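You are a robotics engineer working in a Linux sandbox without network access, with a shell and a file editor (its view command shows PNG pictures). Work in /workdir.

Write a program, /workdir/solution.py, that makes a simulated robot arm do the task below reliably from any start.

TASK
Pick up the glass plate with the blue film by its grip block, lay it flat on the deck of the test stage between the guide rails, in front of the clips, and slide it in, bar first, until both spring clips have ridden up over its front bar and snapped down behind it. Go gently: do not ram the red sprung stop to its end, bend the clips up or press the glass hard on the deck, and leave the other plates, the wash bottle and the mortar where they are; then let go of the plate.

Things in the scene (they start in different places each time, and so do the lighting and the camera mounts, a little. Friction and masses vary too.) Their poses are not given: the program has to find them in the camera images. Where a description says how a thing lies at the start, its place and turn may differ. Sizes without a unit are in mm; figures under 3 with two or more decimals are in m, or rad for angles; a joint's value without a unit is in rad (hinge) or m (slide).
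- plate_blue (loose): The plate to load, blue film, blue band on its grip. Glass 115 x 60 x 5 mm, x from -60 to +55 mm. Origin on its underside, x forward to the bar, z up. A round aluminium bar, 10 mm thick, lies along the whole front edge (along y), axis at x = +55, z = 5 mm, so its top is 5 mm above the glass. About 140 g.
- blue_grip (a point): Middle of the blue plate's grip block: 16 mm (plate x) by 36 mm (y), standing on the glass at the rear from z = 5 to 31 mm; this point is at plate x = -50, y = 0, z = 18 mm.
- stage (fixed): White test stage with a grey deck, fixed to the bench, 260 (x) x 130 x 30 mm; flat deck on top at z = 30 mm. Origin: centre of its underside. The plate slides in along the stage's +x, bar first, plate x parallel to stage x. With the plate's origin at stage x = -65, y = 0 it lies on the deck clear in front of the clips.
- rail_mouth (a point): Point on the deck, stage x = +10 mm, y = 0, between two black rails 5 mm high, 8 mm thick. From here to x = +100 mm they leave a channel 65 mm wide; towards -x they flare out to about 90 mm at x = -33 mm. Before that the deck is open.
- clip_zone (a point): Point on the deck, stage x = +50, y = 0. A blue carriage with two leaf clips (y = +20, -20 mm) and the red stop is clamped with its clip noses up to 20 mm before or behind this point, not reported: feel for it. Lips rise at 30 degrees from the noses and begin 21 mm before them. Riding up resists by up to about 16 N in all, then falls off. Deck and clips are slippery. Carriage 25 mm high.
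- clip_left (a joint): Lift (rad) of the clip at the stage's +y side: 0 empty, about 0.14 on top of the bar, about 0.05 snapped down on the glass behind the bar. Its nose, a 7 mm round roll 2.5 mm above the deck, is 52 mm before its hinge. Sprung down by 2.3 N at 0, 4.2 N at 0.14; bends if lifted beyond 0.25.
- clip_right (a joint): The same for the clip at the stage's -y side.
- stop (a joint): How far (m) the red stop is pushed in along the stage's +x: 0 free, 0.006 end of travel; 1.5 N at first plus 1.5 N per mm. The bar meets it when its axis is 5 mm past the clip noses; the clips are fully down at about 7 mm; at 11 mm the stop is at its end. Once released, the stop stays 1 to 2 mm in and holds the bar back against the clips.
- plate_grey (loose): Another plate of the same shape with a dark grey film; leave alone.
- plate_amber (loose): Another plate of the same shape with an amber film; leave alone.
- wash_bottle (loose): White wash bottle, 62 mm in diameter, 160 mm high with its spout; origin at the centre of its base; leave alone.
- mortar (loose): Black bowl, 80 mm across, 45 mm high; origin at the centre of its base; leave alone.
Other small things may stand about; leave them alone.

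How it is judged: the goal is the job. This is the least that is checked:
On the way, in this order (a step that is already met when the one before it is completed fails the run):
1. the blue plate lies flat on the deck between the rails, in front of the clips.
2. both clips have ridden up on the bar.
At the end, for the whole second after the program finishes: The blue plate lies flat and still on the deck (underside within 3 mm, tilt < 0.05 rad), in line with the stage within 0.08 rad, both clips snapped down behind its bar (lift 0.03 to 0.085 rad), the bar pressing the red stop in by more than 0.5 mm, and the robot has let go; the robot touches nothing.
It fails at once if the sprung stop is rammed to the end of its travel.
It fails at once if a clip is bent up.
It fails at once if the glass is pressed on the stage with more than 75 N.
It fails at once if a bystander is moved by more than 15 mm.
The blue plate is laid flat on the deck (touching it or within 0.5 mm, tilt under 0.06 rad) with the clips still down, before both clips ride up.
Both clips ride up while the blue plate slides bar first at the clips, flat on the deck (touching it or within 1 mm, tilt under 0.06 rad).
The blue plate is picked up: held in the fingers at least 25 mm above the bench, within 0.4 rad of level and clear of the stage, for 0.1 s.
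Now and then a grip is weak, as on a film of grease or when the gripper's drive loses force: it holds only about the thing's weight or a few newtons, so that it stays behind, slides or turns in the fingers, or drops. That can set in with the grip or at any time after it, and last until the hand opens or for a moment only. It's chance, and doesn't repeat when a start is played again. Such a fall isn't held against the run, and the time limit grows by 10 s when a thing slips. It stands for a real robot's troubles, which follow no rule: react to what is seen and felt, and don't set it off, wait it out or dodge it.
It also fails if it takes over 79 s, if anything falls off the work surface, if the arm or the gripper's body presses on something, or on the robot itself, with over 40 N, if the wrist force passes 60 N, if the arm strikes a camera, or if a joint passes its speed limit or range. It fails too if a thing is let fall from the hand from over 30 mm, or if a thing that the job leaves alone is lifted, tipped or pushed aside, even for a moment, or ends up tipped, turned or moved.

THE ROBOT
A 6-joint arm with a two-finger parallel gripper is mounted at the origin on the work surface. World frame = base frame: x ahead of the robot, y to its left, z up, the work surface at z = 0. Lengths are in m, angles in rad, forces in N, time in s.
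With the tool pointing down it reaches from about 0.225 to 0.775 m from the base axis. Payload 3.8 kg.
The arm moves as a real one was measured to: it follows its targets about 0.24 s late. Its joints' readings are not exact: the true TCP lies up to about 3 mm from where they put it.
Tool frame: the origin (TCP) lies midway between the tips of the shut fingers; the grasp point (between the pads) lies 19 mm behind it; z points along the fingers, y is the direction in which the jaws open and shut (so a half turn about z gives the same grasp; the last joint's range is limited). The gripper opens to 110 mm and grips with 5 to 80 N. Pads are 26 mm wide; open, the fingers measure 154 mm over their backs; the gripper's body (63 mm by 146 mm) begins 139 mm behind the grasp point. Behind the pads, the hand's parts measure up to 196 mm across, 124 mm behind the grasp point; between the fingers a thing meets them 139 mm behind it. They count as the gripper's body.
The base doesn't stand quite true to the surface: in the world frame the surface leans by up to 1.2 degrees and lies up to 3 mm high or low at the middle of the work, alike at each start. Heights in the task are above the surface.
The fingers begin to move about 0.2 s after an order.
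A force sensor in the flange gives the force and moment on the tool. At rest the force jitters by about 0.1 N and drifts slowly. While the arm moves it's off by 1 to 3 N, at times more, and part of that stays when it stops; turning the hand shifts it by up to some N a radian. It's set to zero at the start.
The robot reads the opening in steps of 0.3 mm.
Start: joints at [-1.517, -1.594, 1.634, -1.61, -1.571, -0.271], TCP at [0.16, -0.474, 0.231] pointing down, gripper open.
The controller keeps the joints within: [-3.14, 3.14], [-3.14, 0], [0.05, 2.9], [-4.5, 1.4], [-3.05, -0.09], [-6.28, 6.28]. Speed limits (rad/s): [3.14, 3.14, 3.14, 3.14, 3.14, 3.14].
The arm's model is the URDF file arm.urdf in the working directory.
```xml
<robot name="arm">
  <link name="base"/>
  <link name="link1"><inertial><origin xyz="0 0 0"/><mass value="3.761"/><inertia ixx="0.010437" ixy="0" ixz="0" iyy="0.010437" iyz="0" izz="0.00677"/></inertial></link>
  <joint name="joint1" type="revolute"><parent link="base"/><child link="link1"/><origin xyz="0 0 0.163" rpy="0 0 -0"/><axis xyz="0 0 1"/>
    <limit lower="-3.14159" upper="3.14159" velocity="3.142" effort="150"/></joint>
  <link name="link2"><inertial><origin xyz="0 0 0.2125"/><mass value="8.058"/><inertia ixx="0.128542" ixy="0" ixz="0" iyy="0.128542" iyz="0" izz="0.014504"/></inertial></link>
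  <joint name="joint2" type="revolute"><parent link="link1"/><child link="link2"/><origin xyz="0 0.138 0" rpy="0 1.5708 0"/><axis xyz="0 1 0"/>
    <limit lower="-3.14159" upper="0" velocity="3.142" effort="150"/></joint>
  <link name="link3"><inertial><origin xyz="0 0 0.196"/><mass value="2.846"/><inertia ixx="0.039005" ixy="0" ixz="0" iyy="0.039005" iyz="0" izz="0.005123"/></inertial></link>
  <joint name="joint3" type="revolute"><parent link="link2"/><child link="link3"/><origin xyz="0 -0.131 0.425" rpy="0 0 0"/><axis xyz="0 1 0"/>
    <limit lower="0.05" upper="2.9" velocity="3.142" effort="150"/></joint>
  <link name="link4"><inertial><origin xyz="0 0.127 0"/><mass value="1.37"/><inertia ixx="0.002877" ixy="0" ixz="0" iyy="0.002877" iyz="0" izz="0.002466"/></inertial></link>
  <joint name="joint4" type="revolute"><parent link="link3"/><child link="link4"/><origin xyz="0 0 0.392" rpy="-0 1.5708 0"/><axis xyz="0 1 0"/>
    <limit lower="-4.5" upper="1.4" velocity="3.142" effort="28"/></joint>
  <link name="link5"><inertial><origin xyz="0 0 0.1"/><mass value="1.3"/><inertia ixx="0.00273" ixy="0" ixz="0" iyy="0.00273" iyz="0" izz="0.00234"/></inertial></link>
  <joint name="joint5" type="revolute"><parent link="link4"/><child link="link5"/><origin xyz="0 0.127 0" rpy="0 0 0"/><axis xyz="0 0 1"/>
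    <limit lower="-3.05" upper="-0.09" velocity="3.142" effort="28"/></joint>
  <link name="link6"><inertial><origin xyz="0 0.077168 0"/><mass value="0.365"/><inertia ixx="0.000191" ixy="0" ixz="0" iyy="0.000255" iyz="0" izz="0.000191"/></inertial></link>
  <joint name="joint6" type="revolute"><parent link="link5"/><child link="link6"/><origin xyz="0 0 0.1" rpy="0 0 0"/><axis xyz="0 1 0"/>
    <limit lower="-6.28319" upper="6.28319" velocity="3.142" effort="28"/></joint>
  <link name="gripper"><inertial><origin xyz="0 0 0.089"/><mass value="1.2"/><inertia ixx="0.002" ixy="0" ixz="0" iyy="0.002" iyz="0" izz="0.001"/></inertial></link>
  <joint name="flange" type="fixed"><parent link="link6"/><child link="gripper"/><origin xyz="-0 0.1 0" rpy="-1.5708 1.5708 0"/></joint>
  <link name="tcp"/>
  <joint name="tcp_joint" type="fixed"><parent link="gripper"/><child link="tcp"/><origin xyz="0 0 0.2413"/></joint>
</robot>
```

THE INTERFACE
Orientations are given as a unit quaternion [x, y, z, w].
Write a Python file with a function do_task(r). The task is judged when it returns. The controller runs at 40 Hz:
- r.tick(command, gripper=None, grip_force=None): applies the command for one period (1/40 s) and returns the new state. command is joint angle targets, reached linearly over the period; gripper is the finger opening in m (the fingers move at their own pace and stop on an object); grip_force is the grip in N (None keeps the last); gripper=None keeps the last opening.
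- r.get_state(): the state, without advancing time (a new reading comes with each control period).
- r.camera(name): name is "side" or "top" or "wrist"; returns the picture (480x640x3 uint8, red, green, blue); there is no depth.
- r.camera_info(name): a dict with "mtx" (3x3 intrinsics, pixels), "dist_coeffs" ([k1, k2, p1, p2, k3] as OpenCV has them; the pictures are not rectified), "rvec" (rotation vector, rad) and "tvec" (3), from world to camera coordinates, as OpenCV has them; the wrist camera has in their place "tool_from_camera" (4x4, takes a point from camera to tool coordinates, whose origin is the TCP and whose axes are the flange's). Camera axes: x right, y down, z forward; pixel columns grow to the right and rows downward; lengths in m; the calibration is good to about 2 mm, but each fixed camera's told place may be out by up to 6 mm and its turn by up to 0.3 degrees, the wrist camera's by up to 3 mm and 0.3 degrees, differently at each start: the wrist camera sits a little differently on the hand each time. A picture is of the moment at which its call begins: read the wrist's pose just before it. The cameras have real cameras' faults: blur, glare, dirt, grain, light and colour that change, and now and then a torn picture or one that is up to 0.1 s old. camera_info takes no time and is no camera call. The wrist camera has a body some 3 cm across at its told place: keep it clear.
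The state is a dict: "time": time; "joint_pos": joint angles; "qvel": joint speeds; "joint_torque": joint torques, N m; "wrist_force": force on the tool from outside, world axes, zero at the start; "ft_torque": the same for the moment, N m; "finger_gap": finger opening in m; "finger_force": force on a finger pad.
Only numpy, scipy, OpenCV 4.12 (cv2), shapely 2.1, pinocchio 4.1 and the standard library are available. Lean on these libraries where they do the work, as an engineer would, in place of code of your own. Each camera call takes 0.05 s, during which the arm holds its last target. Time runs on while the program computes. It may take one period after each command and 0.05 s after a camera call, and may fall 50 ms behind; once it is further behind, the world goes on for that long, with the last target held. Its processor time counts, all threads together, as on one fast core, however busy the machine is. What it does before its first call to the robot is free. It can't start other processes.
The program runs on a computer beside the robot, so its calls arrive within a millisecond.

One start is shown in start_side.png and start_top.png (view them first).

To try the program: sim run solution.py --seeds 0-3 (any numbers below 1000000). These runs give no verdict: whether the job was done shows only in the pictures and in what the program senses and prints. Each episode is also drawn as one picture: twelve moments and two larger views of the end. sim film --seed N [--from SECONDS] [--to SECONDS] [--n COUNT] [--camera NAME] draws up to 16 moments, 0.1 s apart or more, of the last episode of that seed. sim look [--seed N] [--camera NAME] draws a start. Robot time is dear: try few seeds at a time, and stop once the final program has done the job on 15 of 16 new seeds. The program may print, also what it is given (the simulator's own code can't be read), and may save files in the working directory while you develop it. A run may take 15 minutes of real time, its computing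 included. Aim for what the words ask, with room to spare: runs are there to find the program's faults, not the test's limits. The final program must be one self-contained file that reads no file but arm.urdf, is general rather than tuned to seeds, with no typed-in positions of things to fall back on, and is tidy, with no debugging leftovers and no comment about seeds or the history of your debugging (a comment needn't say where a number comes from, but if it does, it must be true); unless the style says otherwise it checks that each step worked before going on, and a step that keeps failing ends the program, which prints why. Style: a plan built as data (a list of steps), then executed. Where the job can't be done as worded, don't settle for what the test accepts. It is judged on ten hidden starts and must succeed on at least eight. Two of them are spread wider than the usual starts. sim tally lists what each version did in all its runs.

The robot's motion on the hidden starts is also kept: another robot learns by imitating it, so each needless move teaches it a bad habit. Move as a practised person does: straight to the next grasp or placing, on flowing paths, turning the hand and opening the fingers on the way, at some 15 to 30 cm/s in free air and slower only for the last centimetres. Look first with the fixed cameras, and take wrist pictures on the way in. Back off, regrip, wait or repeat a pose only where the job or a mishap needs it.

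View /workdir/start_side.png

View /workdir/start_top.png

```bash
cd /workdir; ls -la; sim --help; sim run --help; sim look --help; sim film --help; nproc; python -V
```

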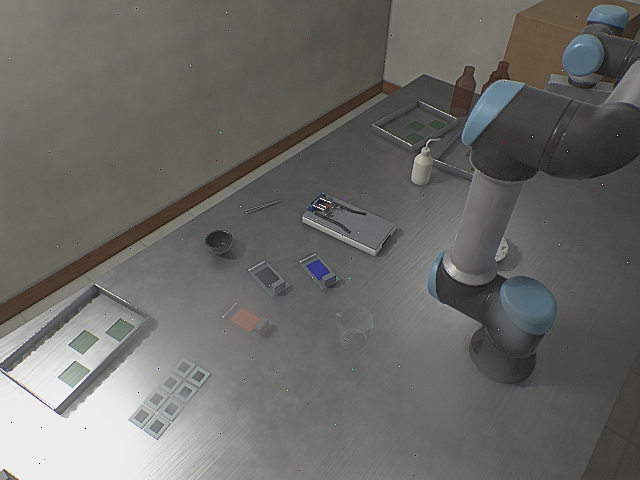

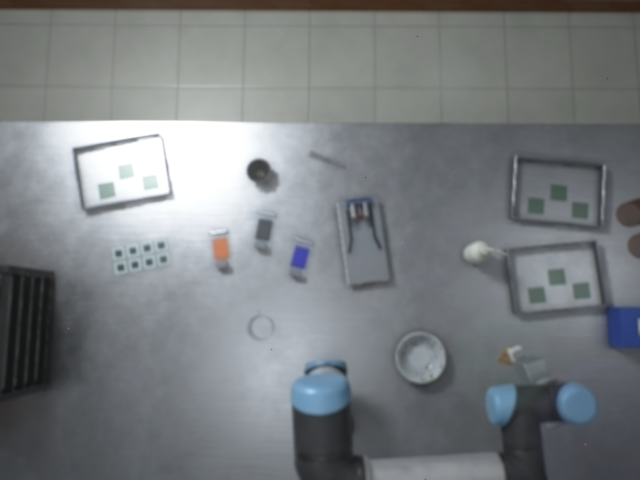

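```text
total 684
drwxr-xr-x  3 agent agent   4096 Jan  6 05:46 .
drwxr-xr-x 23 root  root    4096 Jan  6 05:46 ..
-rw-r--r--  1 agent agent   2853 Jan  1  1970 arm.urdf
drwxr-xr-x  2 agent agent   4096 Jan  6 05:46 pics
-rw-r--r--  1 agent agent 419034 Jan  1  1970 start_side.png
-rw-r--r--  1 agent agent 259165 Jan  1  1970 start_top.png
usage: sim [-h] {run,look,film,tally} ...

positional arguments:
  {run,look,film,tally}

options:
  -h, --help            show this help message and exit
usage: sim run [-h] [--seeds SEEDS] [--film] program

positional arguments:
  program

options:
  -h, --help     show this help message and exit
  --seeds SEEDS
  --film
usage: sim look [-h] [--seed SEED] [--camera CAMERA]

options:
  -h, --help       show this help message and exit
  --seed SEED
  --camera CAMERA
usage: sim film [-h] [--seed SEED] [--from START] [--to STOP] [--n N]
                [--camera CAMERA]

options:
  -h, --help       show this help message and exit
  --seed SEED
  --from START
  --to STOP
  --n N
  --camera CAMERA
4
Python 3.13.15
```

```bash
cd /workdir; for s in 1 2 3 4 5 6; do sim look --seed $s; done; sim look --seed 1 --camera wrist; ls pics
cat > probe.py <<'E'
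import numpy as np, cv2
def do_task(r):
    np.set_printoptions(precision=4,suppress=True)
    print(r.get_state())
    for c in ("side","top","wrist"):
        print(c,r.camera_info(c))
E
sim run probe.py --seeds 0
```

```text
picture: /workdir/pics/look_1.png
picture: /workdir/pics/look_2.png
picture: /workdir/pics/look_3.png
picture: /workdir/pics/look_4.png
picture: /workdir/pics/look_5.png
picture: /workdir/pics/look_6.png
picture: /workdir/pics/look_7.png
look_1.png
look_2.png
look_3.png
look_4.png
look_5.png
look_6.png
look_7.png
seed 0: ran (1.3 s)
  peaks (forces smoothed over 0.04 s; joint_speed as a share of its limit): {'wrist_N': 0.03, 'joint_speed': 0.0}
  printed:
    {'time': 0.0, 'joint_pos': array([-1.5173, -1.5943,  1.6338, -1.6103, -1.5708, -0.2713]), 'qvel': array([ 0.0008, -0.0003, -0.0008, -0.0008, -0.0005,  0.0001]), 'joint_torque': array([ -0.2235, -23.0181, -24.5983,  -2.8515,  -0.0242,   0.0051]), 'wrist_force': array([0., 0., 0.]), 'ft_torque': array([-0.0001, -0.001 ,  0.0006]), 'finger_force': 0.0, 'finger_gap': 0.110514}
    side {'mtx': array([[457.7533,   0.    , 319.5   ],
           [  0.    , 457.7533, 239.5   ],
           [  0.    ,   0.    ,   1.    ]]), 'dist_coeffs': array([-0.,  0.,  0.,  0.,  0.]), 'rvec': array([ 0.9419, -2.497 ,  1.0575]), 'tvec': array([0.4324, 0.2939, 1.0599])}
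    top {'mtx': array([[537.59,   0.  , 319.5 ],
           [  0.  , 537.59, 239.5 ],
           [  0.  ,   0.  ,   1.  ]]), 'dist_coeffs': array([0., 0., 0., 0., 0.]), 'rvec': array([ 2.1298, -2.1465,  0.16  ]), 'tvec': array([0.0133, 0.5684, 1.5896])}
    wrist {'mtx': array([[435.07,   0.  , 317.13],
           [  0.  , 433.92, 243.14],
           [  0.  ,   0.  ,   1.  ]]), 'dist_coeffs': array([-0.0511,  0.0548, -0.    ,  0.0004, -0.0177]), 'tool_from_camera': array([[-0.001 ,  0.9687,  0.2481, -0.0825],
           [-1.    , -0.001 , -0.0002, -0.0147],
           [ 0.0001, -0.2481,  0.9687, -0.222 ],
           [ 0.    ,  0.    ,  0.    ,  1.    ]])}
1 run
```

View /workdir/pics/look_1.png

View /workdir/pics/look_2.png

View /workdir/pics/look_3.png

View /workdir/pics/look_7.png

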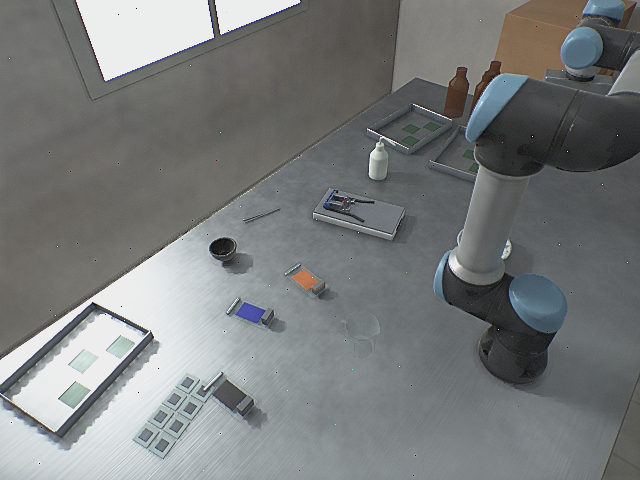

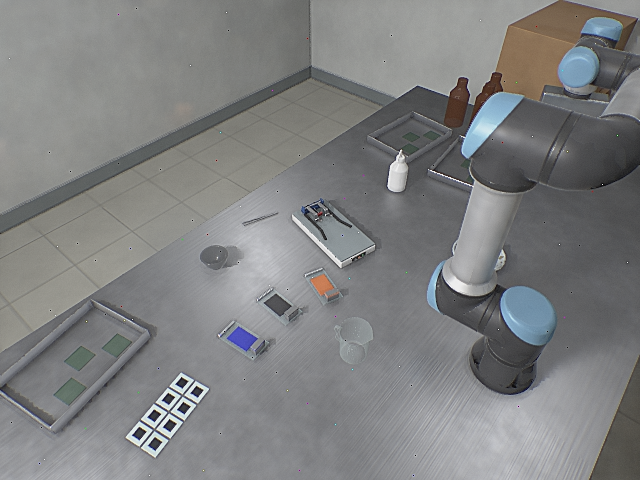

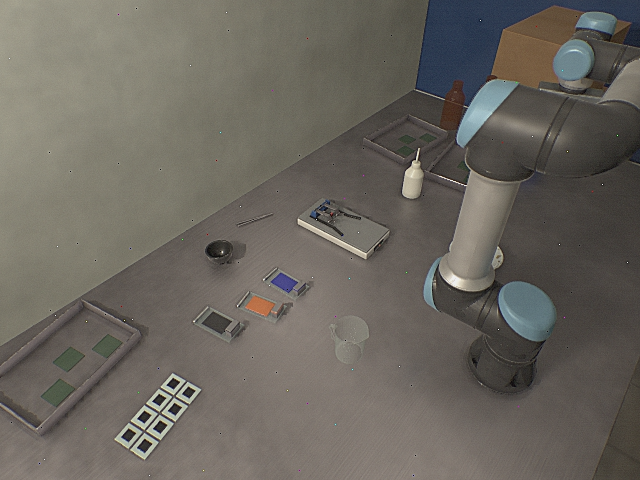

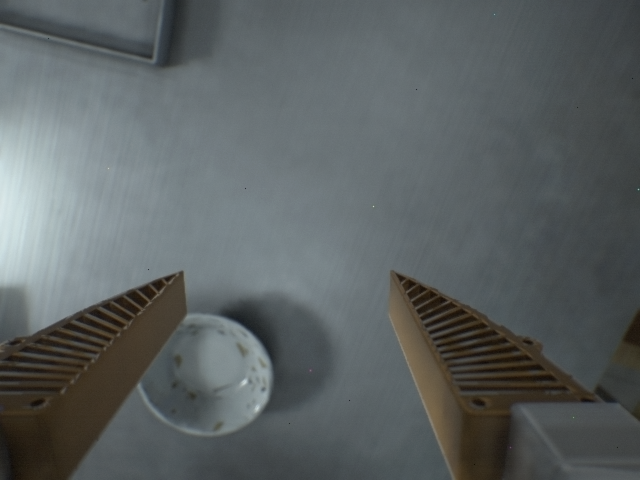

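```bash
cd /workdir; for s in $(seq 1 12); do sim look --seed $s --camera top; done >/dev/null; python -c "
import cv2,numpy as np
ims=[cv2.resize(cv2.imread(f'pics/look_{i}.png')[120:380,150:520],None,fx=1.3,fy=1.3) for i in range(8,20)]
cv2.imwrite('m.png',np.vstack([np.hstack(ims[i:i+3]) for i in range(0,12,3)]))"
```

View /workdir/m.png

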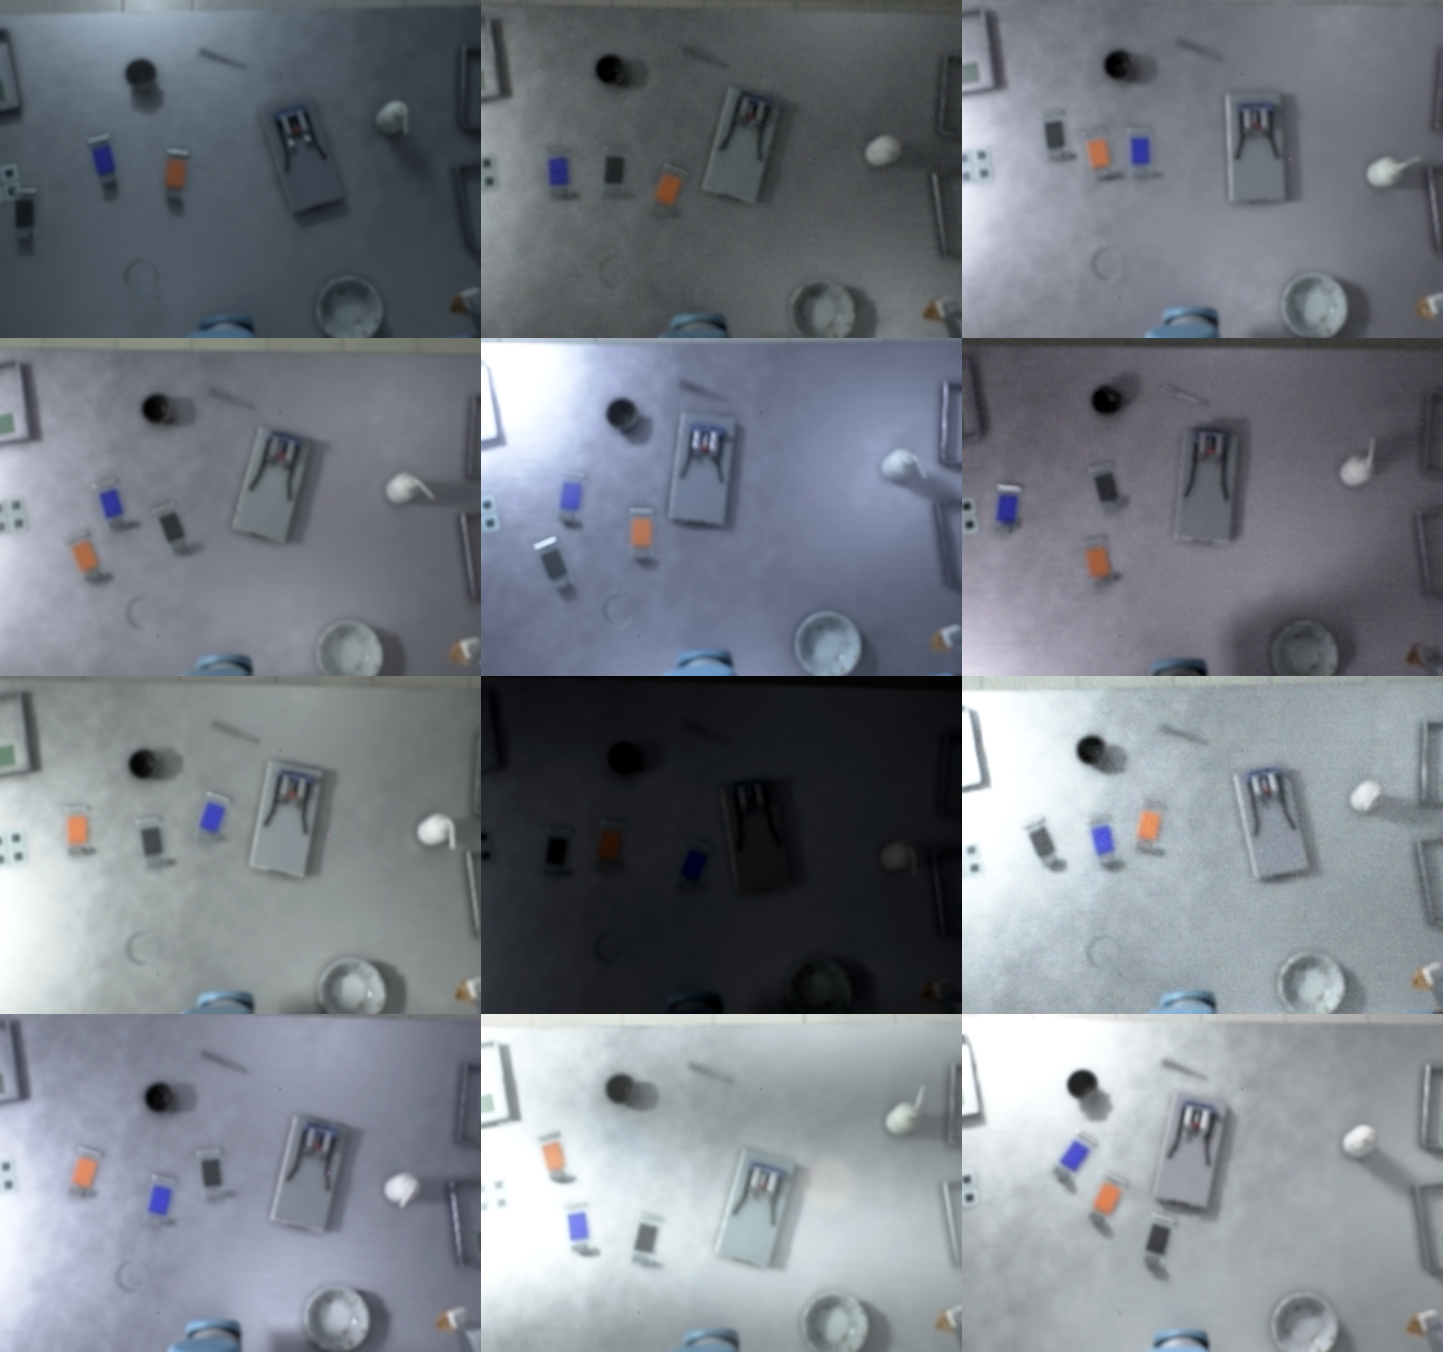

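```bash
cd /workdir; mkdir -p data; cat > probe.py <<'E'
import numpy as np, cv2, pickle, time, pinocchio as pin
from scipy.spatial.transform import Rotation as Rot
m=pin.buildModelFromUrdf('arm.urdf'); d=m.createData(); F=m.getFrameId('tcp')
def fk(q):
    pin.framesForwardKinematics(m,d,np.array(q)); return d.oMf[F].homogeneous.copy()
def ik(T,q):
    q=np.array(q)
    for _ in range(20):
        e=pin.log6(pin.SE3(np.linalg.inv(fk(q))@T)).vector
        if np.abs(e).max()<1e-7: break
        q=q+np.linalg.solve(pin.computeFrameJacobian(m,d,q,F),e)
    return q
def pose(p,yaw):
    T=np.eye(4); T[:3,:3]=Rot.from_euler('z',yaw).as_matrix()@np.diag([-1,1,-1.]); T[:3,3]=p; return T
def do_task(r):
    np.set_printoptions(precision=4,suppress=True)
    s=r.get_state(); q=s['joint_pos']; T=fk(q); print(T)
    D=dict(info={c:r.camera_info(c) for c in ('side','top','wrist')},pics=[],log=[])
    def snap(c):
        s=r.get_state(); D['pics'].append((c,s['time'],fk(s['joint_pos']),r.camera(c)))
    for c in ('top','side','top','side','wrist'): snap(c)
    p=T[:3,3]; y=np.arctan2(-T[1,0],-T[0,0])
    for p1,y1,dur,cam in [((0.45,-0.05,0.2),0,2.2,0),((0.47,-0.02,0.1),0,1.0,0),((0.42,0.2,0.12),0,1.4,1)]:
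        t0=r.get_state()['time'];k=0
        while True:
            t=r.get_state()['time']+.025-t0;u=min(t/dur,1); u=u**3*(10-15*u+6*u*u)
            Tc=pose(p+(np.array(p1)-p)*u,y+(y1-y)*u); q=ik(Tc,q); s=r.tick(q)
            D['log'].append((s,q,Tc,fk(s['joint_pos'])));k+=1
            if cam and k%8==0: snap('wrist')
            if t>dur+.5:break
        p=np.array(p1);y=y1; snap('wrist')
    pickle.dump(D,open(f'data/t{time.time():.3f}.pkl','wb'))
E
sim run probe.py --seeds 1-3; ls data; python -c "
import pickle,glob,cv2,numpy as np
ims=[]
for f in sorted(glob.glob('data/t*.pkl')):
    D=pickle.load(open(f,'rb')); w=[p[3][...,::-1] for p in D['pics'] if p[0]=='wrist']; ims.append(np.hstack([w[1],w[2],w[-1]]))
cv2.imwrite('m.png',np.vstack(ims))"
```

View /workdir/m.png

```text
seed 1: ran (7.82 s)
  peaks (forces smoothed over 0.04 s; joint_speed as a share of its limit): {'wrist_N': 1.37, 'joint_speed': 0.33}
  printed:
    [[-0.3191  0.9477 -0.      0.1596]
     [ 0.9477  0.3191  0.     -0.4739]
     [ 0.      0.     -1.      0.2311]
     [ 0.      0.      0.      1.    ]]
seed 2: ran (7.82 s)
  peaks (forces smoothed over 0.04 s; joint_speed as a share of its limit): {'wrist_N': 1.37, 'joint_speed': 0.33}
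  printed:
    [[-0.3191  0.9477 -0.      0.1596]
     [ 0.9477  0.3191  0.     -0.4739]
     [ 0.      0.     -1.      0.2311]
     [ 0.      0.      0.      1.    ]]
seed 3: ran (7.82 s)
  peaks (forces smoothed over 0.04 s; joint_speed as a share of its limit): {'wrist_N': 1.37, 'joint_speed': 0.33}
  printed:
    [[-0.3191  0.9477 -0.      0.1596]
     [ 0.9477  0.3191  0.     -0.4739]
     [ 0.      0.     -1.      0.2311]
     [ 0.      0.      0.      1.    ]]
seed 1 drawn, picture: /workdir/pics/film_4_1.png
seed 2 drawn, picture: /workdir/pics/film_4_2.png
seed 3 drawn, picture: /workdir/pics/film_4_3.png
3 run
t1799214505.559.pkl
t1799214506.932.pkl
t1799214507.307.pkl
```

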